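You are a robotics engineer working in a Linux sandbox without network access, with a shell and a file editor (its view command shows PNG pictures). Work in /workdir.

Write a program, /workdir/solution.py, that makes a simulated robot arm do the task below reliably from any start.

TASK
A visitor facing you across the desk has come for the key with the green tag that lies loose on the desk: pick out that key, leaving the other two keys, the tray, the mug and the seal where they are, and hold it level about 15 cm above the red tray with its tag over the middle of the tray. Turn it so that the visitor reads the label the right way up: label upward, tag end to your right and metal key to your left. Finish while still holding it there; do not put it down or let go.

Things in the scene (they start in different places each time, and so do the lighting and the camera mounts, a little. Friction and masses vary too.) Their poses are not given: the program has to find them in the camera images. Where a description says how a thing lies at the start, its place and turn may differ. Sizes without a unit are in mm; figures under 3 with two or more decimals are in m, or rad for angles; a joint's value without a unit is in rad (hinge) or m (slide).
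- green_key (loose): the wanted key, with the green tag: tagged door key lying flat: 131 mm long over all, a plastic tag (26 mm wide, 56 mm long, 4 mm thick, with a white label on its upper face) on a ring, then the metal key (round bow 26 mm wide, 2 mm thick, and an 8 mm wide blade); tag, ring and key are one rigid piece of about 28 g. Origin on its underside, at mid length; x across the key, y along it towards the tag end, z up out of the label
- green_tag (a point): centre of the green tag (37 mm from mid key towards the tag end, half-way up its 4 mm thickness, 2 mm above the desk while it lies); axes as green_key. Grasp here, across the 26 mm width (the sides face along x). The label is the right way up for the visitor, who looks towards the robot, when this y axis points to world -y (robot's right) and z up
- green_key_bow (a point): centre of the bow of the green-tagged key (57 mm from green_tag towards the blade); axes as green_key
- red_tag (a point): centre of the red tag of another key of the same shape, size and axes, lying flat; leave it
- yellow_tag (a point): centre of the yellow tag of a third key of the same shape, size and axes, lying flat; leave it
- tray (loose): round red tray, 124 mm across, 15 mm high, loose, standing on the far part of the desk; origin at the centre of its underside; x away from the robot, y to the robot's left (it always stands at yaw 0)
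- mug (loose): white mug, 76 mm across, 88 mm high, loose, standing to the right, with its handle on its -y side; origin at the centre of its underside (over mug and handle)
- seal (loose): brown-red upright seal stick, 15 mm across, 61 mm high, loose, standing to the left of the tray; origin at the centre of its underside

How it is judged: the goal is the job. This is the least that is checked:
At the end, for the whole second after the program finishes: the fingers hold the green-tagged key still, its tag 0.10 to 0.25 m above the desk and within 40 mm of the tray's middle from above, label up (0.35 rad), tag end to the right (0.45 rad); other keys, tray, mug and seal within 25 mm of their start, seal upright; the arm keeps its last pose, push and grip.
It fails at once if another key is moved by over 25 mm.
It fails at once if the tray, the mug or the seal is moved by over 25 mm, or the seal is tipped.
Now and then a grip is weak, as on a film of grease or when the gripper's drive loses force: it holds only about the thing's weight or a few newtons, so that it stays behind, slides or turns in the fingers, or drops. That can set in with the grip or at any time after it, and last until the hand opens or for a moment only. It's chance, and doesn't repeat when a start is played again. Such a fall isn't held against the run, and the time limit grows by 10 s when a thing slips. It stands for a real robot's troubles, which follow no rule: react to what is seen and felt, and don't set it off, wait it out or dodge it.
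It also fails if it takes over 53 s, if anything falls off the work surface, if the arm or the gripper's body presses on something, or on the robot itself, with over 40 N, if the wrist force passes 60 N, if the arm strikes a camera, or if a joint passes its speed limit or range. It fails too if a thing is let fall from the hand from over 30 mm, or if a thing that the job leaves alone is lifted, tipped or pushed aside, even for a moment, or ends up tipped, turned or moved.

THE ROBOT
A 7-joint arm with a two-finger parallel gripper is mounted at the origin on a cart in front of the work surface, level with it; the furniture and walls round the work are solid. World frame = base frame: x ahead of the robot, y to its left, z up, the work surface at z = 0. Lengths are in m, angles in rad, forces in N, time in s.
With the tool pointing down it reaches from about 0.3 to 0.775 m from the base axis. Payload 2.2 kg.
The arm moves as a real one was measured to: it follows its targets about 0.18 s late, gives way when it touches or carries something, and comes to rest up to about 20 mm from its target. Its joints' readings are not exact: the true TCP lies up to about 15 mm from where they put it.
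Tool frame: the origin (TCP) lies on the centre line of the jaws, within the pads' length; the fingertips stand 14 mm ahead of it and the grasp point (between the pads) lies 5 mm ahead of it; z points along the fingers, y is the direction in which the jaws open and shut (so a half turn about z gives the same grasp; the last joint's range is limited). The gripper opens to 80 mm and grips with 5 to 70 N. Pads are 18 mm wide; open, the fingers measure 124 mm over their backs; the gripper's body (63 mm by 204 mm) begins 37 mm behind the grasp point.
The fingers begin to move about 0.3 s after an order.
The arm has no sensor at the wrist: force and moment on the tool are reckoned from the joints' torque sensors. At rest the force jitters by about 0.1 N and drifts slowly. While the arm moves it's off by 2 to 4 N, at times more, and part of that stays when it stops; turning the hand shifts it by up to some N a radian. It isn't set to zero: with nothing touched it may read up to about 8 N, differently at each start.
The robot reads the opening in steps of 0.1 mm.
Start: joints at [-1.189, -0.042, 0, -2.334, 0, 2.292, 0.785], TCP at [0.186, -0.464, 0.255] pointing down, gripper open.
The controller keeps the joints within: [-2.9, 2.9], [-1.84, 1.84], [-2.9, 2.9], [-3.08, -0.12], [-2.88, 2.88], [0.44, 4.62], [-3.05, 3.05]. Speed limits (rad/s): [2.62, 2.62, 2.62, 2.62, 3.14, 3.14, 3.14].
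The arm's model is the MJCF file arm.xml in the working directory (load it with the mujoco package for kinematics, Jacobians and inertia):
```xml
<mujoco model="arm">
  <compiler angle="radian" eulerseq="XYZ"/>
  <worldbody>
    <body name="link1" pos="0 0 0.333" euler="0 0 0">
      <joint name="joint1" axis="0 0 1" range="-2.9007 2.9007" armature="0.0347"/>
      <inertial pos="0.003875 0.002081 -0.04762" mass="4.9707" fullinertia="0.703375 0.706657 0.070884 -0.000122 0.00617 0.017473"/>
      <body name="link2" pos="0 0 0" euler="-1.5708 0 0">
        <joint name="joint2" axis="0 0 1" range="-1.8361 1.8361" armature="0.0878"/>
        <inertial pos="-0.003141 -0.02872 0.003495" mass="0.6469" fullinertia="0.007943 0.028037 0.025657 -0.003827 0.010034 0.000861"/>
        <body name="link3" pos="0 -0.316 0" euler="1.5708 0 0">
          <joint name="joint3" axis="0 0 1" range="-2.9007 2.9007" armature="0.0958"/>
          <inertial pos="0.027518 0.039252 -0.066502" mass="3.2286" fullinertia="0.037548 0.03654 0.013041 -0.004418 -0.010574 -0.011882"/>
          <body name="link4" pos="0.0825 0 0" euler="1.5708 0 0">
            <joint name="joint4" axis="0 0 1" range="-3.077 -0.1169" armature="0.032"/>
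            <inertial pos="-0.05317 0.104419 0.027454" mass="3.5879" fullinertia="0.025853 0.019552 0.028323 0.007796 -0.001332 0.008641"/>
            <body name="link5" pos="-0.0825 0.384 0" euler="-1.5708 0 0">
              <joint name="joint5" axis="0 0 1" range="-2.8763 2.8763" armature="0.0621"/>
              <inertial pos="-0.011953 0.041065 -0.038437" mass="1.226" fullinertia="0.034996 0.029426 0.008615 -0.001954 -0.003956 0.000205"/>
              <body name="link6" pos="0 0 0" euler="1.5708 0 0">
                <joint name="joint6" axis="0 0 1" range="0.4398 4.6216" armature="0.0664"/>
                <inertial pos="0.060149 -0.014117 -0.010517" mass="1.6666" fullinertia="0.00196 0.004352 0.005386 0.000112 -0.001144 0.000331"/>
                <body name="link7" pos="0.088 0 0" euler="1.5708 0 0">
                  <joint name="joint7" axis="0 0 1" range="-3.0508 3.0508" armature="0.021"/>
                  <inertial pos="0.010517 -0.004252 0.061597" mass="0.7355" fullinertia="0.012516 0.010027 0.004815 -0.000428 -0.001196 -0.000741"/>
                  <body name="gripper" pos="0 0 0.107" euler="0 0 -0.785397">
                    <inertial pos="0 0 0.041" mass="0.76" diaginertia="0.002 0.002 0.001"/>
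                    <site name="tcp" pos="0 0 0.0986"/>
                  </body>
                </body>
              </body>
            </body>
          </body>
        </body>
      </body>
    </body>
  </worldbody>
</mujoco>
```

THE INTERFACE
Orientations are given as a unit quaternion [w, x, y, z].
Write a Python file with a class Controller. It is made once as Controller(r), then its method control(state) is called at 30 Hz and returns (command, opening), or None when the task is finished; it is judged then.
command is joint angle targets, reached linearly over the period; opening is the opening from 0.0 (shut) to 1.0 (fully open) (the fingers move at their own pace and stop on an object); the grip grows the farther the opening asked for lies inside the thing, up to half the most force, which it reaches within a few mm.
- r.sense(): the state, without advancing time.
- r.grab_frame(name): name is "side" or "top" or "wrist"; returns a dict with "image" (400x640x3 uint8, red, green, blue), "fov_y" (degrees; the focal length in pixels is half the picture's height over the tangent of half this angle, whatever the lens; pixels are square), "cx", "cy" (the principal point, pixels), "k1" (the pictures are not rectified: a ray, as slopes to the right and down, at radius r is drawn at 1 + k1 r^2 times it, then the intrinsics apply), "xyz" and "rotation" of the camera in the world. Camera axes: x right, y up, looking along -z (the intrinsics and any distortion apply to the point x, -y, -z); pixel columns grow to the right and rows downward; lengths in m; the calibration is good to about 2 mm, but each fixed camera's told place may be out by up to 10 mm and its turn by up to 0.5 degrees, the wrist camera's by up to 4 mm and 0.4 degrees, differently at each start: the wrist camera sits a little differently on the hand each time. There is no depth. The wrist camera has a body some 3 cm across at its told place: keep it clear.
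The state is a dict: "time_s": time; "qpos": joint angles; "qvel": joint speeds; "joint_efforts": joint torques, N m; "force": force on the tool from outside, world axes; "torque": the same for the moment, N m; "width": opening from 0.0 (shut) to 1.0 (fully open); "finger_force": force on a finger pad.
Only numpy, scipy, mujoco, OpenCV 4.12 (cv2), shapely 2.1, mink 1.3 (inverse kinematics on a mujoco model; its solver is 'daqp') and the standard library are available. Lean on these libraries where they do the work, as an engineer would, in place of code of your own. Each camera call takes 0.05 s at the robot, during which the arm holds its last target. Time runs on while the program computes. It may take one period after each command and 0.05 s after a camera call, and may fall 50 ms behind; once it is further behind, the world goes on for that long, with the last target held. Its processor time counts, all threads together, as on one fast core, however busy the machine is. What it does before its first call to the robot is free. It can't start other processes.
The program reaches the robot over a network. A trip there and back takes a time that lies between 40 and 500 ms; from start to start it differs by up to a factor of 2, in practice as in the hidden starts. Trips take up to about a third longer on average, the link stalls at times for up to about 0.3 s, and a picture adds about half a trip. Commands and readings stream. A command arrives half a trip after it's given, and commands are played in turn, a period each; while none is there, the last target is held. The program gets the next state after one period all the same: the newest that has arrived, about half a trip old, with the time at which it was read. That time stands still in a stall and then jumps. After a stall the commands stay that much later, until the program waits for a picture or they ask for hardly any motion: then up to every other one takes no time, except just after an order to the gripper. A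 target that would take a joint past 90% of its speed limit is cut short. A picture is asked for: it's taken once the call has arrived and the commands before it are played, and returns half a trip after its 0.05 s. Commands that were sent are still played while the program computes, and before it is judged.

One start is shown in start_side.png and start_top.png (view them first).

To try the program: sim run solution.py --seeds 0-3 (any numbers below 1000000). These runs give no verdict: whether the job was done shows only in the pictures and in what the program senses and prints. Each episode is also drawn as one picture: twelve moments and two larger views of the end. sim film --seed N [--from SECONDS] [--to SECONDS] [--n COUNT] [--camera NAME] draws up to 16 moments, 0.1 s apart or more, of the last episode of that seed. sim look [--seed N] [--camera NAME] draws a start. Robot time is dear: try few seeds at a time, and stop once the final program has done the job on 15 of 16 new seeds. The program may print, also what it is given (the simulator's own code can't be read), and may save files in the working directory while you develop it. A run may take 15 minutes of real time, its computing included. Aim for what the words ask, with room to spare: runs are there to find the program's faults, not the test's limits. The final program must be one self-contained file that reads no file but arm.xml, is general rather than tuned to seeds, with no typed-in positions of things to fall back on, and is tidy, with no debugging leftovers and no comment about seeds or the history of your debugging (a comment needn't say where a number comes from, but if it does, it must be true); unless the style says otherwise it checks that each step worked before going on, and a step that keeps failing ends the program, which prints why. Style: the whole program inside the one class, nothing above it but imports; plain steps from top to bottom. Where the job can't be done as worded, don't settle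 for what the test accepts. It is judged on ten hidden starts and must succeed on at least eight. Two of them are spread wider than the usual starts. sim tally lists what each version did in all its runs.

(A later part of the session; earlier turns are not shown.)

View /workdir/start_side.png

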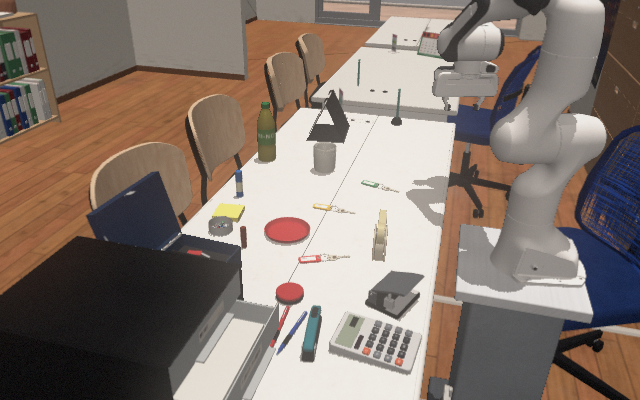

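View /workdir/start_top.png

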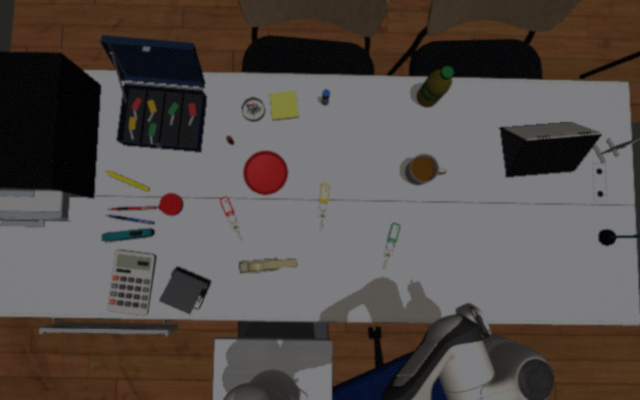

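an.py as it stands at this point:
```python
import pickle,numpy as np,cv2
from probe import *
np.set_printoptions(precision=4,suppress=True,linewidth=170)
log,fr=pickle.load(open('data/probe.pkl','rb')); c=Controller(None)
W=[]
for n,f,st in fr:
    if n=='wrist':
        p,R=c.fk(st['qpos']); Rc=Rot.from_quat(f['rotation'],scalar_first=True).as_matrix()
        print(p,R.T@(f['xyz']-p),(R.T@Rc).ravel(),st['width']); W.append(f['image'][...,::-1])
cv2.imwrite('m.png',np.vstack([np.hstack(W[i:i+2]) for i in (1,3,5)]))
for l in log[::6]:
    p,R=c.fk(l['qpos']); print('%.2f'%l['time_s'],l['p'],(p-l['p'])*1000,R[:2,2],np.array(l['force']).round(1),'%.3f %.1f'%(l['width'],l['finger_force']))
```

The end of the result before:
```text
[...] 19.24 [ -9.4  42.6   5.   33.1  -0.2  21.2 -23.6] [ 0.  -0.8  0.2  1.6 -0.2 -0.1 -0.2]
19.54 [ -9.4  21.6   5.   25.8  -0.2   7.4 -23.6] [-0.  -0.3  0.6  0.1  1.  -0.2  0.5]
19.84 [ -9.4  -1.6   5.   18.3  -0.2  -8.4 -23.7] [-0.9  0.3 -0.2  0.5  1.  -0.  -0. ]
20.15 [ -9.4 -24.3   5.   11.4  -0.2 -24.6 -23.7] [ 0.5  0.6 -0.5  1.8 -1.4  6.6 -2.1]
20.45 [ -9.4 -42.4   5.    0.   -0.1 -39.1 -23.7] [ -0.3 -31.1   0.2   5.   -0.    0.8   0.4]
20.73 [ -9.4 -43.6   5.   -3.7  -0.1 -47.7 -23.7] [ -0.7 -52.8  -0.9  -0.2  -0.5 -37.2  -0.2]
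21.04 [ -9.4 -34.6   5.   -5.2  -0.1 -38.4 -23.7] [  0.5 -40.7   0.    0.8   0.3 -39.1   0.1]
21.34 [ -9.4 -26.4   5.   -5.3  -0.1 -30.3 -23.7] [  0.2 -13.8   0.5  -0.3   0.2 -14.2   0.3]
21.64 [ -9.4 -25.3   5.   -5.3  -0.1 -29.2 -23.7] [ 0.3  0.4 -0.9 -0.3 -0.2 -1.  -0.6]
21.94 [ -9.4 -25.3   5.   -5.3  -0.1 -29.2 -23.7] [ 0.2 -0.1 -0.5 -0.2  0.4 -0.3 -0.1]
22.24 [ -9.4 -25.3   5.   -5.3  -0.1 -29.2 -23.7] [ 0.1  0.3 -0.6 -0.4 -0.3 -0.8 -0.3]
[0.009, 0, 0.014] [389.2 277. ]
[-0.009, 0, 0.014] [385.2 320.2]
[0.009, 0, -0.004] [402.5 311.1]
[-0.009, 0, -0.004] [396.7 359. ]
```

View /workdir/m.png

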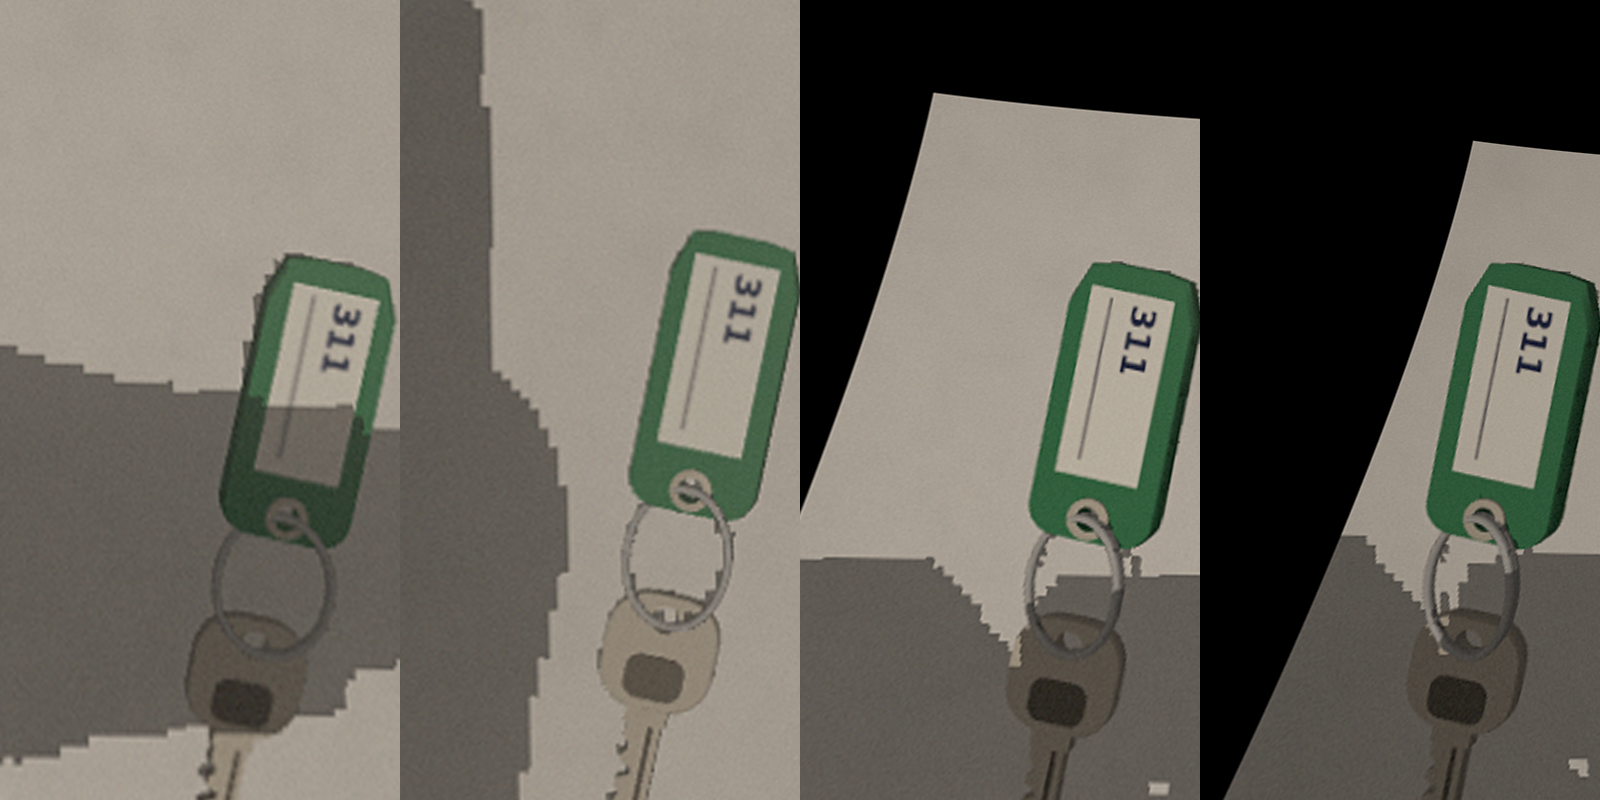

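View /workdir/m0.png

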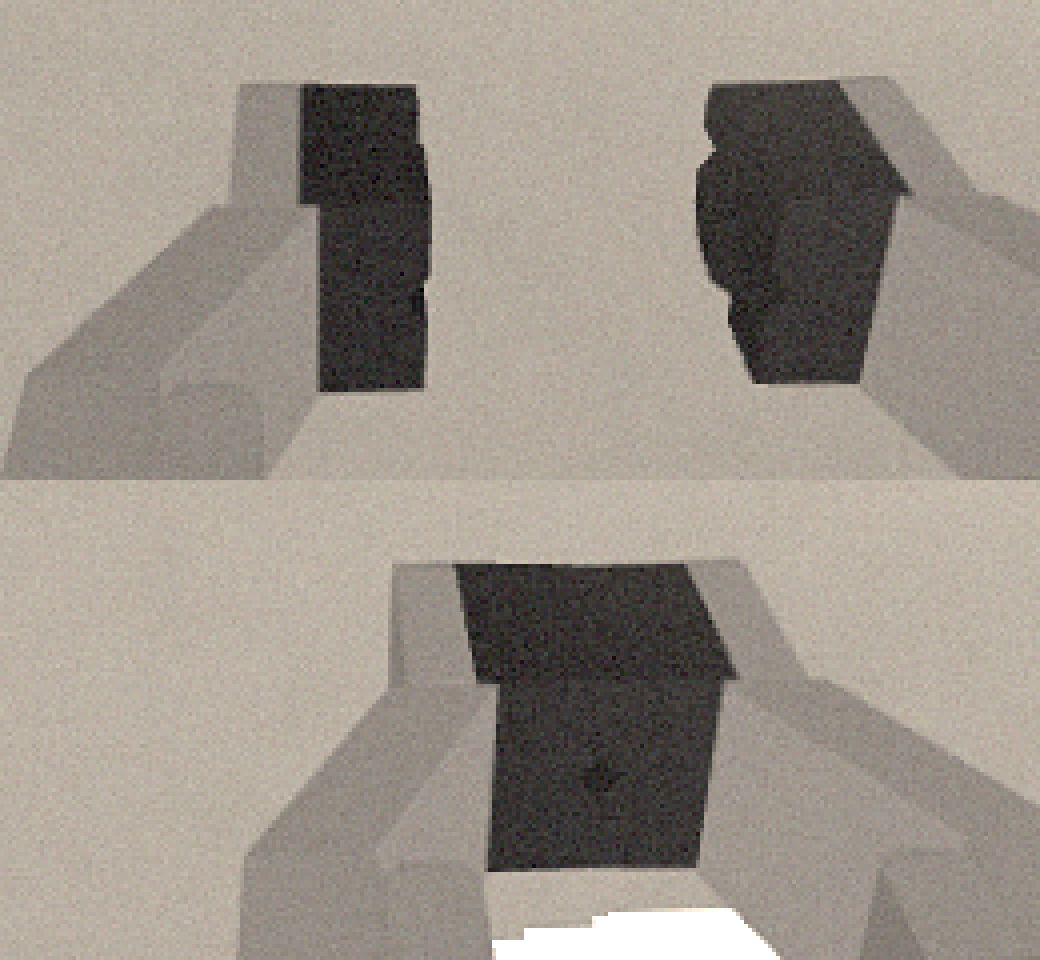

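```bash
cd /workdir; for i in 1 2 3 4 5 6; do cp pics/look_$i.png tops/$i.png; done; python - <<'E'
import cv2,numpy as np,glob
out=[]
for s,(u,v) in {4:(340,222),58:(328,205),47:(358,175),10:(340,215),61:(272,160),67:(402,183)}.items():
    a=cv2.imread(f'tops/{s}.png')[v-40:v+40,u-40:u+40]; out.append(cv2.resize(np.clip(a*1.7,0,255).astype('u1'),None,fx=6,fy=6,interpolation=cv2.INTER_CUBIC))
cv2.imwrite('m.png',np.vstack([np.hstack(out[:3]),np.hstack(out[3:])]))
for fn in sorted(glob.glob('tops/*'))[::3]:
    im=cv2.imread(fn)[...,::-1].astype('f4'); px=im[::4,::4].reshape(-1,3); l=px.sum(1); w=np.median(px[l>np.percentile(l,70)],0)
    a=cv2.GaussianBlur(im/w,(0,0),.7); R,G,B=a.transpose(2,0,1)
    g=(G-np.maximum(R,B*.9))/(G+.1); 
    g=np.minimum(G-R,3*(G-B))/(G+.1)
    n,lab,st,ce=cv2.connectedComponentsWithStats((g>.06).astype('u1'))
    r=(R-np.maximum(G,B))/(R+.1)
    print(fn,w,'%.2f'%np.percentile(r[120:200,220:400],97),[(ce[i].astype(int).tolist(),int(st[i,4]),round(float(g[lab==i].max()),2)) for i in range(1,n) if st[i,4]>20])
E
```

View /workdir/m.png

```text
tops/1.png [125. 118. 106.] 0.68 [([442, 55], 197, 0.61), ([424, 78], 188, 0.27), ([167, 102], 142, 0.46), ([147, 124], 149, 0.46), ([365, 222], 169, 0.39), ([135, 257], 330, 0.09)]
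tops/12.png [127. 126. 125.] 0.66 [([445, 71], 189, 0.6), ([427, 93], 169, 0.24), ([177, 105], 140, 0.45), ([258, 106], 21, 0.19), ([156, 125], 142, 0.46), ([345, 184], 156, 0.38), ([635, 235], 43, 0.38), ([137, 254], 214, 0.11)]
tops/15.png [124. 124. 125.] 0.56 [([449, 61], 189, 0.54), ([433, 85], 125, 0.11), ([176, 107], 130, 0.39), ([156, 128], 128, 0.37), ([346, 221], 174, 0.34)]
tops/18.png [125. 119. 111.] 0.68 [([446, 65], 191, 0.61), ([430, 88], 184, 0.25), ([181, 111], 147, 0.45), ([161, 131], 141, 0.46), ([376, 188], 155, 0.38), ([146, 260], 322, 0.12)]
tops/20.png [119. 116. 109.] 0.68 [([438, 63], 193, 0.58), ([421, 86], 185, 0.24), ([168, 110], 137, 0.45), ([148, 131], 136, 0.45), ([381, 202], 146, 0.34), ([634, 219], 29, 0.27), ([131, 262], 134, 0.1), ([147, 266], 26, 0.09)]
tops/23.png [120. 113. 102.] 0.71 [([441, 68], 192, 0.6), ([424, 89], 197, 0.26), ([171, 101], 146, 0.46), ([151, 121], 133, 0.45), ([277, 180], 152, 0.34), ([628, 231], 21, 0.27), ([132, 252], 307, 0.09)]
tops/26.png [125. 124. 121.] 0.59 [([442, 67], 179, 0.51), ([426, 91], 147, 0.16), ([174, 111], 135, 0.45), ([154, 132], 141, 0.45), ([384, 222], 148, 0.32), ([135, 262], 205, 0.08), ([151, 264], 33, 0.08)]
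tops/29.png [129. 123. 114.] 0.68 [([447, 72], 191, 0.6), ([430, 94], 179, 0.25), ([177, 114], 144, 0.46), ([157, 135], 140, 0.46), ([361, 193], 158, 0.37), ([141, 266], 288, 0.09)]
tops/31.png [123. 127. 123.] 0.63 [([442, 66], 184, 0.6), ([425, 88], 160, 0.25), ([173, 106], 138, 0.46), ([153, 127], 147, 0.47), ([299, 176], 153, 0.37), ([634, 224], 43, 0.41), ([606, 226], 29, 0.27)]
tops/34.png [120. 121. 118.] 0.56 [([442, 56], 170, 0.48), ([425, 79], 80, 0.09), ([171, 106], 132, 0.38), ([151, 128], 127, 0.37), ([363, 182], 148, 0.29)]
tops/37.png [115. 114. 114.] 0.69 [([450, 73], 190, 0.62), ([432, 95], 170, 0.28), ([179, 110], 145, 0.47), ([159, 130], 144, 0.47), ([354, 182], 168, 0.38), ([616, 236], 42, 0.2), ([141, 261], 235, 0.1)]
tops/4.png [126. 128. 130.] 0.70 [([440, 69], 193, 0.6), ([423, 92], 162, 0.26), ([168, 118], 144, 0.46), ([148, 140], 146, 0.45), ([340, 218], 168, 0.42), ([614, 227], 24, 0.21)]
tops/42.png [117. 117. 120.] 0.55 [([446, 75], 174, 0.49), ([429, 98], 124, 0.11), ([176, 111], 137, 0.4), ([155, 131], 131, 0.39), ([315, 172], 159, 0.33)]
tops/45.png [116. 112. 104.] 0.71 [([441, 69], 197, 0.61), ([425, 92], 189, 0.26), ([172, 115], 134, 0.45), ([152, 136], 138, 0.47), ([285, 184], 156, 0.38), ([138, 267], 318, 0.1)]
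tops/48.png [127. 126. 113.] 0.68 [([443, 70], 187, 0.58), ([426, 93], 150, 0.21), ([176, 117], 142, 0.45), ([156, 138], 141, 0.46), ([341, 215], 145, 0.35)]
tops/50.png [130. 123. 116.] 0.69 [([449, 71], 186, 0.59), ([431, 93], 187, 0.26), ([179, 108], 142, 0.45), ([261, 109], 21, 0.22), ([158, 129], 135, 0.45), ([288, 207], 146, 0.37), ([141, 259], 290, 0.08)]
tops/53.png [119. 115. 110.] 0.68 [([454, 65], 206, 0.61), ([438, 88], 181, 0.26), ([184, 105], 142, 0.46), ([164, 125], 144, 0.46), ([404, 199], 160, 0.4), ([146, 255], 290, 0.09)]
tops/56.png [131. 128. 123.] 0.69 [([437, 66], 188, 0.59), ([421, 89], 180, 0.25), ([170, 114], 139, 0.46), ([150, 135], 139, 0.46), ([339, 219], 153, 0.38), ([633, 219], 36, 0.3), ([138, 266], 324, 0.1)]
tops/59.png [127. 126. 127.] 0.70 [([436, 71], 184, 0.59), ([420, 93], 150, 0.13), ([168, 116], 125, 0.37), ([148, 137], 120, 0.32), ([278, 160], 161, 0.33), ([631, 225], 48, 0.41), ([603, 227], 30, 0.24), ([133, 269], 221, 0.07)]
tops/61.png [124. 124. 127.] 0.66 [([450, 58], 199, 0.6), ([433, 81], 187, 0.25), ([178, 106], 146, 0.46), ([158, 127], 146, 0.46), ([271, 158], 162, 0.4), ([145, 259], 297, 0.11)]
tops/64.png [129. 129. 129.] 0.65 [([452, 74], 195, 0.6), ([435, 96], 166, 0.24), ([182, 116], 143, 0.46), ([162, 136], 144, 0.45), ([319, 192], 172, 0.41)]
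tops/67.png [113. 115. 108.] 0.72 [([452, 69], 198, 0.59), ([436, 92], 147, 0.23), ([185, 110], 139, 0.46), ([165, 130], 132, 0.47), ([406, 180], 131, 0.34), ([623, 231], 44, 0.39)]
```

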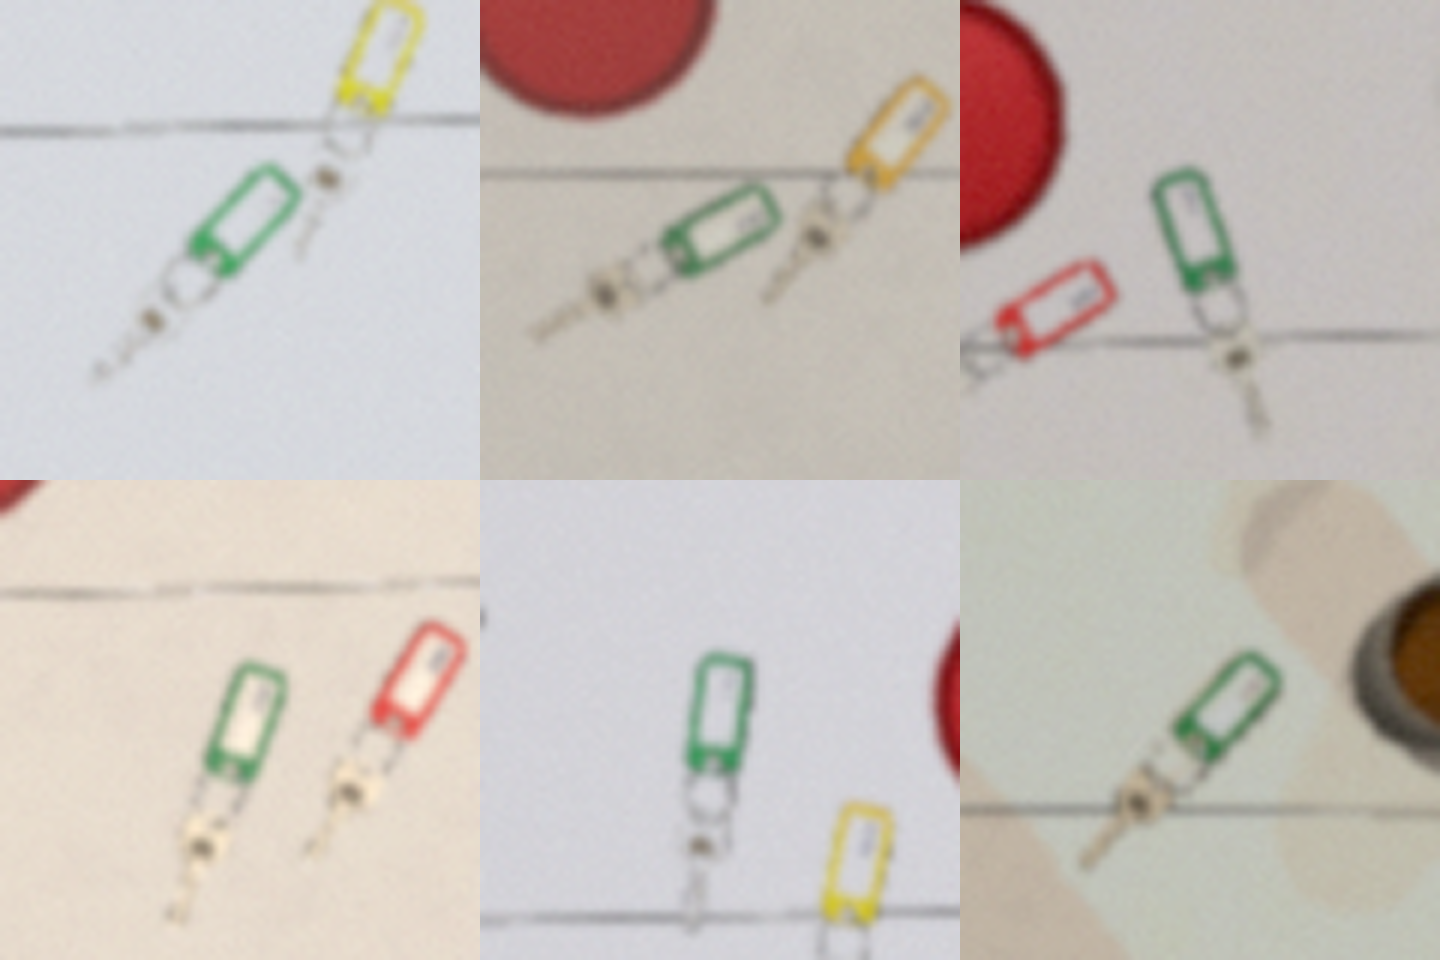

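```bash
cd /workdir; (for s in $(seq 70 149); do f=$(sim look --seed $s --camera top | awk '{print $2}'); mv $f tops/$s.png; done) > /dev/null 2>&1 &
cd /workdir; cat > solution.py <<'E'
import cv2
import mink
import mujoco
import numpy as np
from scipy.ndimage import map_coordinates
from scipy.optimize import least_squares
from scipy.spatial.transform import Rotation
from shapely import LineString, Point, union_all


class Controller:
    """Picks the green-tagged key off the desk and shows it to the visitor over the tray.

    The steps are generators that yield once per control period. A hand pose is
    [x, y, z, yaw, pitch] of the TCP. A tag pose is the centre of the tag's upper face
    and the key's rotation matrix.
    """

    RATE = 30
    TRIES = 4

    TAG_WIDTH, TAG_LENGTH, TAG_THICK = 0.026, 0.056, 0.004
    LABEL_WIDTH, LABEL_LENGTH, LABEL_OFFSET = 0.018, 0.038, 0.0035
    TAG_TO_BLADE_TIP = 0.102
    TRAY_RADIUS, TRAY_HEIGHT = 0.062, 0.015

    FULL_OPENING = 0.080
    GRASP_OPENING = 0.042
    FINGERTIP = 0.014        # ahead of the TCP
    FINGER_THICK = 0.012     # at the tip
    PAD_WIDTH = 0.018
    FIRM_GRIP = 15.0         # N on a pad
    HAND_ROW = 378           # the hand fills the wrist picture below about this row

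    LOOK_HEIGHT = 0.14       # of the TCP; the fingers clear the mug from here
    SHOW_HEIGHT = 0.16       # of the tag above the desk
    SHOW_YAW = -np.pi / 2    # tag end to the robot's right

    JOINT_SPEED = np.array([1.3, 1.3, 1.3, 1.3, 1.9, 1.9, 2.1])
    # How far each joint's target must lead it to overcome friction.
    STICTION = np.array([0.003, 0.014, 0.0, 0.011, 0.0, 0.012, 0.016])

    def __init__(self, r):
        self.robot = r
        self.model = mujoco.MjModel.from_xml_path("arm.xml")
        self.arm = mink.Configuration(self.model)
        self.hand_task = mink.FrameTask("tcp", "site", position_cost=1.0, orientation_cost=1.0)
        self.elbow_task = mink.PostureTask(self.model, cost=[0, 0, 1, 0, 0, 0, 0])
        self.elbow_task.set_target(np.zeros(7))
        self.limits = [mink.ConfigurationLimit(self.model, min_distance_from_limits=0.04)]
        self.steps = self.job()

    def control(self, state):
        self.state = state
        try:
            next(self.steps)
        except StopIteration:
            return None
        except RuntimeError as reason:
            print(f"Stopped: {reason}")
            return None
        return self.command(), self.opening / self.FULL_OPENING

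    # ------------------------------------------------------------------ the job

    def job(self):
        self.begin()
        self.survey_desk()
        yield from self.find_first_sight()
        for _ in range(self.TRIES):
            trouble = yield from self.line_up()
            if not trouble:
                trouble = yield from self.grip()
            if not trouble:
                trouble = yield from self.lift()
            if not trouble:
                trouble = yield from self.show()
            if not trouble:
                print("Done: holding the green-tagged key over the tray.")
                return
            print(f"At {self.state['time_s']:.1f} s: {trouble}")
            yield from self.put_back()
            yield from self.find_again()
        raise RuntimeError(f"no success in {self.TRIES} tries; last trouble: {trouble}")

    def begin(self):
        """Take over the arm where it stands."""
        self.joints = np.array(self.state["qpos"])
        self.heading = np.zeros(7)
        self.lead = np.zeros(7)
        self.trim = np.zeros(5)
        self.opening = self.GRASP_OPENING
        place, turn = self.tool_frame()
        self.goal = np.r_[place, np.arctan2(turn[1, 0], turn[0, 0]), 0.0]
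        self.park = self.goal.copy()
        self.site = None

    def survey_desk(self):
        """Find the green tag, the tray and the other keys with the top camera."""
        for _ in range(self.TRIES):
            frame = self.picture("top")
            green = self.loose_tags(frame, "green")
            self.tray = self.tray_from_top(frame)
            if green and self.tray is not None:
                self.tag = green[0]
                self.other_tags = self.loose_tags(frame, "warm")
                return
        raise RuntimeError("the top camera does not show the green tag and the tray")

    def find_first_sight(self):
        """Look at the tag from above and tie the top camera's survey to the arm."""
        rough = self.tag[0]
        if not (yield from self.look_from_above()):
            raise RuntimeError("the wrist camera does not show the green tag where expected")
        shift = (self.tag[0] - rough)[:2]
        self.desk = self.tag[0][2] - self.TAG_THICK
        self.tray = self.tray + shift
        shapes = [Point(self.tray).buffer(self.TRAY_RADIUS).exterior.buffer(0.003)]
        for centre, turn in self.other_tags:
            centre, along = centre[:2] + shift, turn[:2, 1]
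            for start, end, half_width in ((0.018, -0.058, 0.013), (-0.058, -0.099, 0.004)):
                spine = LineString([centre + start * along, centre + end * along])
                shapes.append(spine.buffer(half_width))
        self.obstacles = union_all(shapes)

    def look_from_above(self):
        """Go over the roughly known tag and measure it with the wrist camera."""
        centre, turn = self.tag
        yaw = self.hand_yaw(centre, turn)
        behind = centre[:2] - 0.02 * np.array([np.cos(yaw), np.sin(yaw)])
        yield from self.move([*behind, self.LOOK_HEIGHT, yaw, 0.0])
        for _ in range(2):
            tag = self.lying_tag((yield from self.look()))
            if tag:
                self.tag = tag
                return True
        return False

    def line_up(self):
        """Bring the open fingers to just above the tag, one on either side of it."""
        yaw = self.hand_yaw(*self.tag)
        if abs(yaw - self.goal[3]) > 0.5:
            yield from self.move([*self.tag[0][:2], self.LOOK_HEIGHT, yaw, 0.0])
        shift = self.clearest_grasp()
        for height in (0.030, 0.022, 0.018, 0.016, 0.015):
            centre, turn = self.tag
            spot = centre + shift * turn[:, 1]
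            yield from self.move([*spot[:2], spot[2] + self.FINGERTIP + height, yaw, 0.0])
            tag = self.lying_tag((yield from self.look()))
            if not tag:
                return "lost sight of the tag on the way down"
            self.tag = centre, turn = tag
            yaw += self.wrap(2 * (self.yaw_of(turn) - yaw)) / 2
            place, tool = self.tool_frame()
            miss = tool.T @ (centre + shift * turn[:, 1] - place)
            self.correct_trim()
            if abs(miss[0]) < 0.004 and abs(miss[1]) < 0.0025 and abs(tool[:, 1] @ turn[:, 1]) < 0.08:
                self.trim += self.goal - self.hand_pose() - self.pending
                return None
        return "could not line the fingers up with the tag"

    def grip(self):
        pass
E
echo
```

```bash
cd /workdir; cat > solution.py <<'E'
import cv2
import mink
import mujoco
import numpy as np
from scipy.ndimage import map_coordinates
from scipy.optimize import least_squares
from scipy.spatial.transform import Rotation
from shapely import LineString, Point, union_all


class Controller:
    """Picks the green-tagged key off the desk and shows it to the visitor over the tray.

    The steps are generators that yield once per control period. A step that can be tried
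    again returns what went wrong, or None. A hand pose is [x, y, z, yaw, pitch] of the TCP.
    A tag is (centre of its upper face, rotation matrix of the key).
    """

    RATE = 30
    TRIES = 4

    TAG_WIDTH, TAG_LENGTH, TAG_THICK = 0.026, 0.056, 0.004
    LABEL_WIDTH, LABEL_LENGTH, LABEL_OFFSET = 0.018, 0.038, 0.0035
    TAG_TO_BLADE_TIP = 0.102
    TRAY_RADIUS, TRAY_HEIGHT = 0.062, 0.015

    FULL_OPENING = 0.080
    GRASP_OPENING = 0.042
    FINGERTIP = 0.014        # ahead of the TCP
    FINGER_THICK = 0.012     # at the tip
    PAD_WIDTH = 0.018
    FIRM_GRIP = 15.0         # N on a pad
    HAND_ROW = 378           # the hand fills the wrist picture below about this row

    LOOK_HEIGHT = 0.14       # of the TCP; the fingers clear the mug from here
    SHOW_HEIGHT = 0.16       # of the tag above the desk
    SHOW_YAW = -np.pi / 2    # tag end to the robot's right

    JOINT_SPEED = np.array([1.3, 1.3, 1.3, 1.3, 1.9, 1.9, 2.1])
    # How far each joint's target must lead it to overcome friction.
    STICTION = np.array([0.003, 0.014, 0.0, 0.011, 0.0, 0.012, 0.016])

    def __init__(self, r):
        self.robot = r
        self.model = mujoco.MjModel.from_xml_path("arm.xml")
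        self.arm = mink.Configuration(self.model)
        self.hand_task = mink.FrameTask("tcp", "site", position_cost=1.0, orientation_cost=1.0)
        self.elbow_task = mink.PostureTask(self.model, cost=[0, 0, 1, 0, 0, 0, 0])
        self.elbow_task.set_target(np.zeros(7))
        self.limits = [mink.ConfigurationLimit(self.model, min_distance_from_limits=0.04)]
        self.steps = self.job()

    def control(self, state):
        self.state = state
        try:
            next(self.steps)
        except StopIteration:
            return None
        except RuntimeError as reason:
            print(f"Stopped: {reason}.")
            return None
        return self.joint_command(), self.opening / self.FULL_OPENING

    # ---------------------------------------------------------------- the job

    def job(self):
        self.take_over()
        self.survey_desk()
        yield from self.find_key()
        for tries_left in reversed(range(self.TRIES)):
            trouble = yield from self.line_up()
            if not trouble:
                trouble = yield from self.grip()
            if not trouble:
                trouble = yield from self.lift()
            if not trouble:
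                trouble = yield from self.show()
            if not trouble:
                print("Done: holding the green-tagged key over the tray.")
                return
            print(f"At {self.state['time_s']:.1f} s: {trouble}.")
            yield from self.put_back()
            if tries_left:
                yield from self.find_key_again()
        raise RuntimeError(f"no success in {self.TRIES} tries, the last because {trouble}")

    def take_over(self):
        """Start from where the arm stands."""
        self.joints = np.array(self.state["qpos"])
        self.heading = np.zeros(7)
        self.lead = np.zeros(7)
        self.trim = np.zeros(5)
        self.goal = self.hand_pose(near_yaw=0.0)
        self.park = self.goal.copy()
        self.opening = self.GRASP_OPENING
        self.jaw_middle = 0.0

    def survey_desk(self):
        """Find the green tag, the tray and the other keys with the top camera."""
        for _ in range(self.TRIES):
            frame = self.picture("top")
            green = self.loose_tags(frame, "green")
            self.tray = self.rough_tray(frame)
            if green and self.tray is not None:
                self.tag = green[0]
                self.other_tags = self.loose_tags(frame, "warm")
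                return
        raise RuntimeError("the top camera does not show the green tag and the tray")

    def find_key(self):
        """Measure the tag with the wrist camera and shift the survey to agree with it."""
        rough = self.tag[0]
        frame = yield from self.look_from_above()
        self.jaw_middle = self.measure_jaw_middle(frame)
        self.desk = self.tag[0][2] - self.TAG_THICK
        shift = (self.tag[0] - rough)[:2]
        self.tray = self.tray + shift
        shapes = [Point(self.tray).buffer(self.TRAY_RADIUS).exterior.buffer(0.003)]
        for centre, turn in self.other_tags:
            centre, along = centre[:2] + shift, turn[:2, 1]
            for start, end, half_width in ((0.018, -0.058, 0.013), (-0.058, -0.098, 0.004)):
                spine = LineString([centre + start * along, centre + end * along])
                shapes.append(spine.buffer(half_width))
        self.obstacles = union_all(shapes)

    def look_from_above(self):
        """Go over the roughly known tag and measure it; returns the picture used."""
        centre = self.tag[0]
        yaw = self.hand_yaw(*self.tag)
        ahead = np.array([np.cos(yaw), np.sin(yaw)])
        for setback in (0.02, 0.05, -0.01):
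            yield from self.move([*(centre[:2] - setback * ahead), self.LOOK_HEIGHT, yaw, 0.0])
            frame = yield from self.look()
            tag = self.lying_tag(frame)
            if tag:
                self.tag = tag
                return frame
        raise RuntimeError("the wrist camera shows no green tag lying label up")

    def line_up(self):
        """Bring the open fingers to just above the tag, one on either side of it."""
        yaw = self.hand_yaw(*self.tag)
        if abs(yaw - self.goal[3]) > 0.5:
            yield from self.move([*self.tag[0][:2], self.LOOK_HEIGHT, yaw, 0.0])
        shift = self.clearest_grasp()
        for height in (0.028, 0.020, 0.017, 0.015, 0.013):
            centre, turn = self.tag
            yaw += self.wrap(2 * (self.yaw_of(turn) - yaw)) / 2
            jaw_axis = self.hand_rotation(yaw, 0.0)[:, 1]
            spot = centre + shift * turn[:, 1] - self.jaw_middle * jaw_axis
            yield from self.move([*spot[:2], spot[2] + self.FINGERTIP + height, yaw, 0.0])
            tag = self.lying_tag((yield from self.look()))
            if not tag:
                return "the tag went out of sight on the way down"
            self.tag = tag
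            centre, turn = self.in_tool(tag)
            along, across, _ = centre + shift * turn[:, 1]
            if abs(along) < 0.004 and abs(across) < 0.0025 and abs(turn[1, 1]) < 0.08:
                return None
        return "the fingers could not be lined up with the tag"

    def clearest_grasp(self):
        """The shift along the tag, from its centre, that keeps the fingers off other things."""
        centre, turn = self.tag
        across, along = turn[:2, 0], turn[:2, 1]

        def merit(shift):
            spot = centre[:2] + shift * along
            reach = (self.GRASP_OPENING / 2 + self.FINGER_THICK) * across
            fingers = LineString([spot - reach, spot + reach]).buffer(self.PAD_WIDTH / 2, cap_style="flat")
            room = fingers.distance(self.obstacles) - 100 * fingers.intersection(self.obstacles).area
            return min(room, 0.010) - 0.1 * abs(shift)

        return max(np.linspace(-0.014, 0.008, 12), key=merit)

    def grip(self):
        """Lower the fingertips until they touch beside the tag, and close them."""
        lowest = self.tag[0][2] - self.TAG_THICK + self.FINGERTIP - 0.025
        free = self.state["force"][2]
        while self.state["finger_force"] < 1.0 and self.state["force"][2] - free < 6.0:
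            if self.goal[2] < lowest:
                return "the fingertips found nothing to touch"
            self.goal[2] -= 0.015 / self.RATE
            yield
        self.site = self.goal + self.trim

        tag = self.tag_in_jaws((yield from self.look(free=False)), self.in_tool(self.tag))
        if not tag or abs(tag[0][1]) > 0.009 or tag[0][2] > self.FINGERTIP + 0.003:
            return "the fingers did not come down beside the tag"
        self.held = tag

        self.opening = 0.0
        for tick in range(2 * self.RATE):
            yield
            if tick > 0.7 * self.RATE and self.holding() and self.state["finger_force"] > self.FIRM_GRIP:
                return None
        return "the fingers did not close firmly on the tag"

    def lift(self):
        """Raise the key clear of what lies on the desk and check that it came along."""
        yield from self.move([*self.goal[:2], self.goal[2] + 0.045, *self.goal[3:]])
        return self.check_hold((yield from self.look()))

    def show(self):
        """Carry the key over the tray and settle it there, level and turned to the visitor."""
        yield from self.move([*self.goal[:2], self.show_pose()[2], *self.goal[3:]], carrying=True)
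        for _ in range(self.TRIES):
            yield from self.move(self.show_pose(), carrying=True)
            frame = yield from self.look()
            trouble = self.check_hold(frame)
            if trouble:
                return trouble
            tray = self.exact_tray(frame)
            if tray is None:
                raise RuntimeError("the wrist camera does not show the tray under the key")
            self.tray = tray
            miss = self.show_pose() - self.goal
            if np.linalg.norm(miss[:3]) < 0.008 and np.abs(miss[3:]).max() < 0.07:
                return None
        raise RuntimeError("the arm does not settle over the middle of the tray")

    def show_pose(self):
        """The hand pose that puts the tag, as it sits in the jaws, where the visitor needs it."""
        centre, turn = self.held
        facing = np.sign(turn[0, 1])
        yaw = (self.SHOW_YAW if facing > 0 else self.SHOW_YAW + np.pi) + np.arctan(turn[1, 1] / turn[0, 1])
        pitch = -facing * self.droop() if abs(self.droop()) > 0.06 else 0.0
        spot = np.r_[self.tray, self.desk + self.SHOW_HEIGHT]
        centre = centre + [0.0, self.jaw_middle, 0.0]
        return np.r_[spot - self.hand_rotation(yaw, pitch) @ centre, yaw, pitch]

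    def check_hold(self, frame):
        """Measure how the tag sits in the jaws; returns what is wrong with the hold, if anything."""
        if not self.holding():
            return "the key is not in the fingers"
        self.held = self.tag_in_jaws(frame, self.held)
        if not self.held:
            return "the key has swung down in the fingers"
        centre, turn = self.held
        if abs(self.droop()) > 0.25 or abs(turn[2, 0]) > 0.15 or abs(centre[0]) > 0.022:
            return "the key has turned or slid in the fingers"
        if self.state["finger_force"] < self.FIRM_GRIP:
            return "the grip is weak"
        return None

    def holding(self):
        return abs(self.state["width"] * self.FULL_OPENING - self.TAG_WIDTH) < 0.004

    def droop(self):
        """How far the metal key hangs down from square with the fingers, rad."""
        turn = self.held[1]
        return np.arctan2(-turn[2, 1], -turn[2, 2])

    # ---------------------------------------------------------------- after a mishap

    def put_back(self):
        """Lay the key, if it is still held, where it was picked up; open and rise."""
        if self.opening == 0.0 and self.holding():
            site = self.site - self.trim
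            if np.linalg.norm((site - self.goal)[:3]) > 0.07:
                # Swing the tag down about the blade's tip so that the key ends label up.
                droop = np.clip(self.droop() + 0.2, 0.4, 1.5) if self.held else 1.5
                along = self.tag[1][:, 1]
                angles = np.linspace(droop, 0.0, 6)[:, None]
                arc = self.TAG_TO_BLADE_TIP * ((np.cos(angles) - 1) * along + np.sin(angles) * [0, 0, 1])
                path = site + np.pad(arc, ((0, 0), (0, 2)))
                yield from self.move([*path[0, :2], self.desk + self.SHOW_HEIGHT + 0.03, *site[3:]], carrying=True)
                for pose in path:
                    yield from self.move(pose, least=0.3, carrying=True)
            else:
                yield from self.move(site, least=0.8)
            yield from self.wait(0.4)
        self.opening = self.GRASP_OPENING
        yield from self.wait(0.7)
        yield from self.move([*self.goal[:2], max(self.goal[2], self.LOOK_HEIGHT), self.goal[3], 0.0])

    def find_key_again(self):
        """Look for the key under the hand, or else step aside and ask the top camera."""
        tag = self.lying_tag((yield from self.look()))
        if tag:
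            self.tag = tag
            if np.linalg.norm(tag[0][:2] - self.goal[:2]) < 0.06:
                return
        else:
            yield from self.move(self.park)
            yield from self.wait(0.3)
            green = self.loose_tags(self.picture("top"), "green")
            if not green:
                raise RuntimeError("the key is nowhere to be seen on the desk")
            self.tag = green[0]
        yield from self.look_from_above()

    # ---------------------------------------------------------------- motion

    def move(self, pose, least=0.5, carrying=False):
        """Move the hand in a straight line; when carrying, stop if the key is lost."""
        start, pose = self.goal.copy(), np.array(pose, float)
        swing = np.abs(self.solve(pose + self.trim, self.joints, rounds=25) - self.joints)
        way = np.linalg.norm((pose - start)[:3])
        seconds = max(least, 2.8 * np.sqrt(way), 1.5 * (swing / self.JOINT_SPEED).max())
        ticks = int(np.ceil(seconds * self.RATE))
        for share in np.arange(1, ticks + 1) / ticks:
            if carrying and not self.holding():
                return
            self.goal = start + (pose - start) * share ** 2 * (3 - 2 * share)
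            yield

    def wait(self, seconds):
        for _ in range(round(seconds * self.RATE)):
            yield

    def look(self, free=True):
        """A wrist picture with the arm at rest. A free arm's miss of its goal goes into the trim."""
        yield from self.wait(0.5 if free else 0.2)
        frame = self.picture("wrist")
        for _ in range(3):
            if np.abs(self.state["qvel"]).max() < 0.06:
                break
            yield from self.wait(0.2)
            frame = self.picture("wrist")
        if free:
            pose = self.hand_pose(near_yaw=self.goal[3])
            self.trim += self.goal - pose
            self.goal = pose
        return frame

    def joint_command(self):
        """Joint targets for the goal, each leading in the direction its joint last had to go."""
        joints = self.solve(self.goal + self.trim, self.joints, rounds=2)
        self.heading = np.clip(self.heading + (joints - self.joints) / 0.001, -1, 1)
        self.lead += np.clip(self.heading * self.STICTION - self.lead, -0.006, 0.006)
        self.joints = joints
        return joints + self.lead

    def solve(self, pose, joints, rounds):
        turn = mink.SO3.from_matrix(self.hand_rotation(*pose[3:]))
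        self.hand_task.set_target(mink.SE3.from_rotation_and_translation(turn, pose[:3]))
        joints = joints.copy()
        joints[6] = np.clip(np.arctan2(pose[1], pose[0]) - pose[3] + np.pi / 4, -3.0, 3.0)
        self.arm.update(joints)
        for _ in range(rounds):
            step = mink.solve_ik(self.arm, [self.hand_task, self.elbow_task], 1.0, "daqp",
                                 damping=1e-5, limits=self.limits)
            self.arm.integrate_inplace(step, 1.0)
        return self.arm.q

    def hand_yaw(self, centre, turn):
        """A hand yaw for this tag: camera over the metal key if the last joint can turn that far."""
        bearing = np.arctan2(centre[1], centre[0]) + np.pi / 4
        last_joint = self.wrap(bearing - self.yaw_of(turn) - np.pi)
        if abs(last_joint) > 2.8:
            last_joint = self.wrap(last_joint + np.pi)
        return bearing - last_joint

    def tool_frame(self):
        self.arm.update(np.array(self.state["qpos"]))
        frame = self.arm.get_transform_frame_to_world("tcp", "site")
        return frame.translation(), frame.rotation().as_matrix()

    def hand_pose(self, near_yaw):
        place, turn = self.tool_frame()
        yaw = near_yaw + self.wrap(np.arctan2(turn[1, 0], turn[0, 0]) - near_yaw)
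        return np.r_[place, yaw, -np.arcsin(turn[2, 0])]

    def in_tool(self, tag):
        """A tag in tool axes, measured from the middle of the jaws."""
        place, tool = self.tool_frame()
        return tool.T @ (tag[0] - place) - [0.0, self.jaw_middle, 0.0], tool.T @ tag[1]

    @staticmethod
    def hand_rotation(yaw, pitch):
        return Rotation.from_euler("ZYX", [yaw, pitch, np.pi]).as_matrix()

    @staticmethod
    def yaw_of(turn):
        """The direction of a key's tag end."""
        return np.arctan2(turn[1, 1], turn[0, 1])

    @staticmethod
    def wrap(angle):
        return (angle + np.pi) % (2 * np.pi) - np.pi

    # ---------------------------------------------------------------- cameras

    def picture(self, name):
        frame = dict(self.robot.grab_frame(name))
        self.state = self.robot.sense()
        return self.prepare(frame)

    @staticmethod
    def prepare(frame):
        """Add the camera's axes (right, down, ahead) and the colours relative to the white desk."""
        frame["axes"] = Rotation.from_quat(frame["rotation"], scalar_first=True).as_matrix() * [1, -1, -1]
        frame["focal"] = frame["image"].shape[0] / 2 / np.tan(np.radians(frame["fov_y"]) / 2)
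        image = frame["image"].astype(np.float32)
        samples = image[::6, ::6].reshape(-1, 3)
        lightness = samples.min(axis=1)
        image /= np.median(samples[lightness >= np.percentile(lightness, 75)], axis=0)
        red, green, blue = cv2.split(cv2.GaussianBlur(image, (0, 0), 0.7))
        frame["light"] = (red + green + blue) / 3
        frame["green"] = np.minimum(green - red, 3 * (green - blue)) / (green + 0.1)
        frame["red"] = (red - np.maximum(green, blue)) / (red + 0.1)
        frame["warm"] = (red - blue) / (red + 0.1)
        return frame

    @staticmethod
    def project(frame, points):
        rays = (points - frame["xyz"]) @ frame["axes"]
        slopes = rays[:, :2] / rays[:, 2:]
        bend = 1 + frame["k1"] * (slopes ** 2).sum(axis=1, keepdims=True)
        return slopes * bend * frame["focal"] + [frame["cx"], frame["cy"]]

    @staticmethod
    def on_plane(frame, pixels, height):
        """World x, y at which the pixels' rays reach the given height."""
        lens = np.array([[frame["focal"], 0, frame["cx"]], [0, frame["focal"], frame["cy"]], [0, 0, 1]])
        pixels = np.array(pixels, float).reshape(-1, 1, 2)
        slopes = cv2.undistortPoints(pixels, lens, np.array([frame["k1"], 0, 0, 0]))[:, 0]
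        rays = np.c_[slopes, np.ones(len(slopes))] @ frame["axes"].T
        return frame["xyz"][:2] + rays[:, :2] * (height - frame["xyz"][2]) / rays[:, 2:]

    @staticmethod
    def blobs(mask, least):
        """Masks of the connected regions of at least so many pixels, largest first."""
        _, labels, stats, _ = cv2.connectedComponentsWithStats(mask.astype(np.uint8))
        areas = stats[1:, cv2.CC_STAT_AREA]
        return [(labels == 1 + i).astype(np.uint8) for i in np.argsort(-areas) if areas[i] >= least]

    def rough_tag(self, frame, blob):
        """A level tag from its coloured pixels, and their extent as (width, length)."""
        points = self.on_plane(frame, cv2.findNonZero(blob), self.TAG_THICK)
        middle, size, _ = cv2.minAreaRect(points.astype(np.float32))
        along = np.linalg.eigh(np.cov(points.T))[1][:, 1]
        # The label sits towards the tag end, so most of the colour is at the ring end.
        if along @ (middle - points.mean(axis=0)) < 0:
            along = -along
        turn = np.array([[along[1], along[0], 0], [-along[0], along[1], 0], [0, 0, 1]])
        return (np.r_[middle, self.TAG_THICK], turn), sorted(size)

    def loose_tags(self, frame, colour):
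        """Tags of a colour within reach in the top picture, those on the barest desk first."""
        found = []
        for blob in self.blobs(frame[colour] > {"green": 0.09, "warm": 0.16}[colour], least=45):
            tag, (width, length) = self.rough_tag(frame, blob)
            if 0.018 < width < 0.038 and 0.044 < length < 0.070 and 0.28 < np.hypot(*tag[0][:2]) < 0.82:
                around = cv2.dilate(blob, np.ones((9, 9), np.uint8)) > blob
                light = np.median(frame["light"][around])
                if light > 0.33:
                    found.append((light, tag))
        return [tag for _, tag in sorted(found, key=lambda item: -item[0])]

    def rough_tray(self, frame):
        """The middle of the red disc of the tray's size in the top picture."""
        disc = cv2.getStructuringElement(cv2.MORPH_ELLIPSE, (15, 15))
        red = cv2.morphologyEx((frame["red"] > 0.33).astype(np.uint8), cv2.MORPH_OPEN, disc)
        for blob in self.blobs(red, least=600):
            points = self.on_plane(frame, cv2.findNonZero(blob), self.TRAY_HEIGHT)
            middle = points.mean(axis=0)
            radius = np.linalg.norm(points - middle, axis=1).max()
            around = cv2.dilate(blob, disc) > blob
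            if abs(radius - self.TRAY_RADIUS) < 0.012 and np.median(frame["light"][around]) > 0.5:
                return middle
        return None

    def exact_tray(self, frame):
        """The middle of the tray from its rim in a wrist picture, where the hand hides a part."""
        red = cv2.morphologyEx((frame["red"] > 0.3).astype(np.uint8), cv2.MORPH_OPEN, np.ones((5, 5), np.uint8))
        contours, _ = cv2.findContours(red, cv2.RETR_EXTERNAL, cv2.CHAIN_APPROX_NONE)
        if not contours:
            return None
        points = self.on_plane(frame, np.vstack(contours), self.desk + self.TRAY_HEIGHT)
        points = points[np.linalg.norm(points - self.tray, axis=1) < self.TRAY_RADIUS + 0.04]
        if len(points) < 150:
            return None
        middle = self.tray
        for scale in (0.01, 0.002):
            fit = least_squares(lambda c: np.linalg.norm(points - c, axis=1) - self.TRAY_RADIUS,
                                middle, loss="cauchy", f_scale=scale, x_scale=0.01)
            middle = fit.x
        return middle if (np.abs(fit.fun) < 0.004).sum() > 150 else None

    def measure_jaw_middle(self, frame):
        """Tool y at which the wrist camera sees the middle between the dark pads' front tips."""
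        place, tool = self.tool_frame()
        ends = []
        for side in (-1, 1):
            tip = [self.PAD_WIDTH / 2, side * (self.GRASP_OPENING / 2 + 0.004), self.FINGERTIP]
            tip = place + tool @ tip
            column, row = self.project(frame, tip[None])[0].astype(int)
            patch = frame["light"][row - 25:row + 45, column - 40:column + 40]
            pads = self.blobs(patch < np.percentile(patch, 8) + 0.08, least=300)
            if not pads:
                return 0.0
            pixels = cv2.findNonZero(pads[0])[:, 0] + [column - 40, row - 25]
            front = self.on_plane(frame, pixels[pixels[:, 1] <= pixels[:, 1].min() + 4], tip[2])
            ends.append(side * (side * (front - place[:2]) @ tool[:2, 1]).max())
        middle = np.mean(ends)
        return middle if abs(middle) < 0.006 and abs(ends[1] - ends[0] - self.GRASP_OPENING - 0.016) < 0.005 else 0.0

    def lying_tag(self, frame):
        """The green tag lying label up in a wrist picture, or None."""
        for blob in self.blobs(frame["green"] > 0.17, least=250)[:3]:
            (centre, turn), (width, length) = self.rough_tag(frame, blob)
            if 0.018 < width < 0.040 and 0.040 < length < 0.075:
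                guesses = [(centre, turn), (centre, turn * [-1, -1, 1])]
                tag = self.fit_tag(frame, blob, guesses)
                if tag and tag[1][2, 2] > 0.9:
                    return tag
        return None

    def tag_in_jaws(self, frame, expected):
        """The tag between the fingers, in tool axes, or None."""
        place, tool = self.tool_frame()
        centre = place + tool @ (expected[0] + [0.0, self.jaw_middle, 0.0])
        column, row = self.project(frame, centre[None])[0]
        near = cv2.circle(np.zeros(frame["green"].shape, np.uint8), (int(column), int(row)), 130, 1, -1)
        pieces = self.blobs((frame["green"] > 0.17) & (near > 0), least=120)
        if not pieces:
            return None
        swings = Rotation.from_euler("x", [0.0, 0.4, 0.8]).as_matrix()
        tag = self.fit_tag(frame, sum(pieces), [(centre, tool @ expected[1] @ swing) for swing in swings])
        return tag and self.in_tool(tag)

    def fit_tag(self, frame, blob, guesses):
        """Fit the edges of the tag and its label to a green region; None if they do not match."""
        outline = cv2.fillConvexPoly(np.zeros_like(blob), cv2.convexHull(cv2.findNonZero(blob)), 1)
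        holes = cv2.morphologyEx(outline - blob, cv2.MORPH_OPEN, np.ones((5, 5), np.uint8))
        labels = self.blobs(holes, least=0.2 * outline.sum())
        if not labels:
            return None
        rim_gap, label_gap = self.edge_distance(outline), self.edge_distance(labels[0])
        rim, outward = self.rectangle(self.TAG_WIDTH, self.TAG_LENGTH, straight=0.55)
        label = self.rectangle(self.LABEL_WIDTH, self.LABEL_LENGTH, straight=0.85)[0] + [0, self.LABEL_OFFSET, 0]

        def pose(change, guess):
            return guess[0] + change[:3], guess[1] @ Rotation.from_rotvec(change[3:]).as_matrix()

        def gaps(change, guess):
            centre, turn = pose(change, guess)
            # Where a side of the tag faces the camera, its lower edge is the outline.
            faces_camera = (outward * ((frame["xyz"] - centre) @ turn - rim)).sum(axis=1) > 0
            edge = rim - np.outer(faces_camera, [0, 0, self.TAG_THICK])
            parts = []
            for points, gap in ((edge, rim_gap), (label, label_gap)):
                column, row = self.project(frame, centre + points @ turn.T).T
                seen = np.clip((self.HAND_ROW - row) / 4, 0.05, 1)
                parts.append(seen * map_coordinates(gap, [row, column], order=1, mode="nearest"))
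            return np.concatenate([*parts, 2.0 * change[3:]])

        fits = [(least_squares(gaps, np.zeros(6), args=(guess,), loss="soft_l1", f_scale=0.7, ftol=1e-3,
                               x_scale=[0.003] * 3 + [0.1] * 3, max_nfev=25), guess) for guess in guesses]
        fit, guess = min(fits, key=lambda item: item[0].cost)
        return pose(fit.x, guess) if np.percentile(np.abs(fit.fun), 75) < 1.5 else None

    @staticmethod
    def edge_distance(mask):
        """Signed distance in pixels to the edge of a mask, positive outside."""
        outside = cv2.distanceTransform(1 - mask, cv2.DIST_L2, 5)
        inside = cv2.distanceTransform(mask, cv2.DIST_L2, 5)
        return outside - inside + mask - 0.5

    @staticmethod
    def rectangle(width, length, straight):
        """Points on the middle part of each side of a rectangle, and their outward normals."""
        half = np.array([width, length, 0.0]) / 2
        spread = np.linspace(-straight, straight, 10)[:, None]
        normals = np.array([[1, 0, 0], [-1, 0, 0], [0, 1, 0], [0, -1, 0]])
        points = [half * (normal + spread * normal[[1, 0, 2]]) for normal in normals]
        return np.vstack(points), np.repeat(normals, len(spread), axis=0)
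E
cat > off.py <<'E'
import pickle,numpy as np,cv2,glob,time
import solution; from solution import Controller
np.set_printoptions(precision=4,suppress=True,linewidth=170)
log,fr=pickle.load(open('data/probe.pkl','rb')); c=Controller(None); c.desk=0.005
ls=solution.least_squares
for n,f,st in fr:
    f=c.prepare(dict(f)); c.state=st
    if n=='wrist':
        t0=time.time(); t=c.lying_tag(f); c.GRASP_OPENING=st['width']*.08
        print(t and (t[0],round(c.yaw_of(t[1]),3),t[1][2,:2]),round(time.time()-t0,3),c.measure_jaw_middle(f))
f0=fr[0][1]; bad=0; ims=[]
for fn in sorted(glob.glob('tops/*'),key=lambda s:int(s[5:-4])):
    f=c.prepare(dict(f0,image=cv2.imread(fn)[...,::-1])); g=c.loose_tags(f,'green'); w=c.loose_tags(f,'warm'); t=c.rough_tray(f)
    y=[round(c.yaw_of(k[1]),2) for k in g+w]
    if len(g)!=1 or len(w)!=2 or t is None or np.abs(y).max()>1.45: print(fn,len(g),len(w),t,y,[k[0][:2] for k in g+w])
print(len(glob.glob('tops/*')))
E
sleep 100; python off.py
```

```text
(array([ 0.4394, -0.2607,  0.0046]), np.float64(-0.199), array([ 0.0622, -0.0148])) 0.026 0.0
(array([ 0.4407, -0.2546,  0.0111]), np.float64(-0.219), array([-0.0509,  0.0108])) 0.018 0.0
(array([ 0.4394, -0.2528,  0.0089]), np.float64(-0.226), array([-0.0318, -0.0324])) 0.021 0.0
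(array([ 0.4455, -0.253 ,  0.0102]), np.float64(-0.199), array([ 0.0648, -0.0558])) 0.018 0.0
(array([ 0.4392, -0.2513,  0.0082]), np.float64(-0.18), array([ 0.0573, -0.0356])) 0.023 0.0
(array([ 0.439 , -0.2506,  0.0085]), np.float64(-0.182), array([ 0.0435, -0.0179])) 0.023 0.0
(array([ 0.4389, -0.2505,  0.0076]), np.float64(-0.181), array([ 0.0429, -0.0318])) 0.02 -0.0014773119309204972
tops/79.png 1 1 [0.5062 0.0297] [np.float64(0.03), np.float64(0.2)] [array([0.5362, 0.1874]), array([ 0.4564, -0.1774])]
146
```

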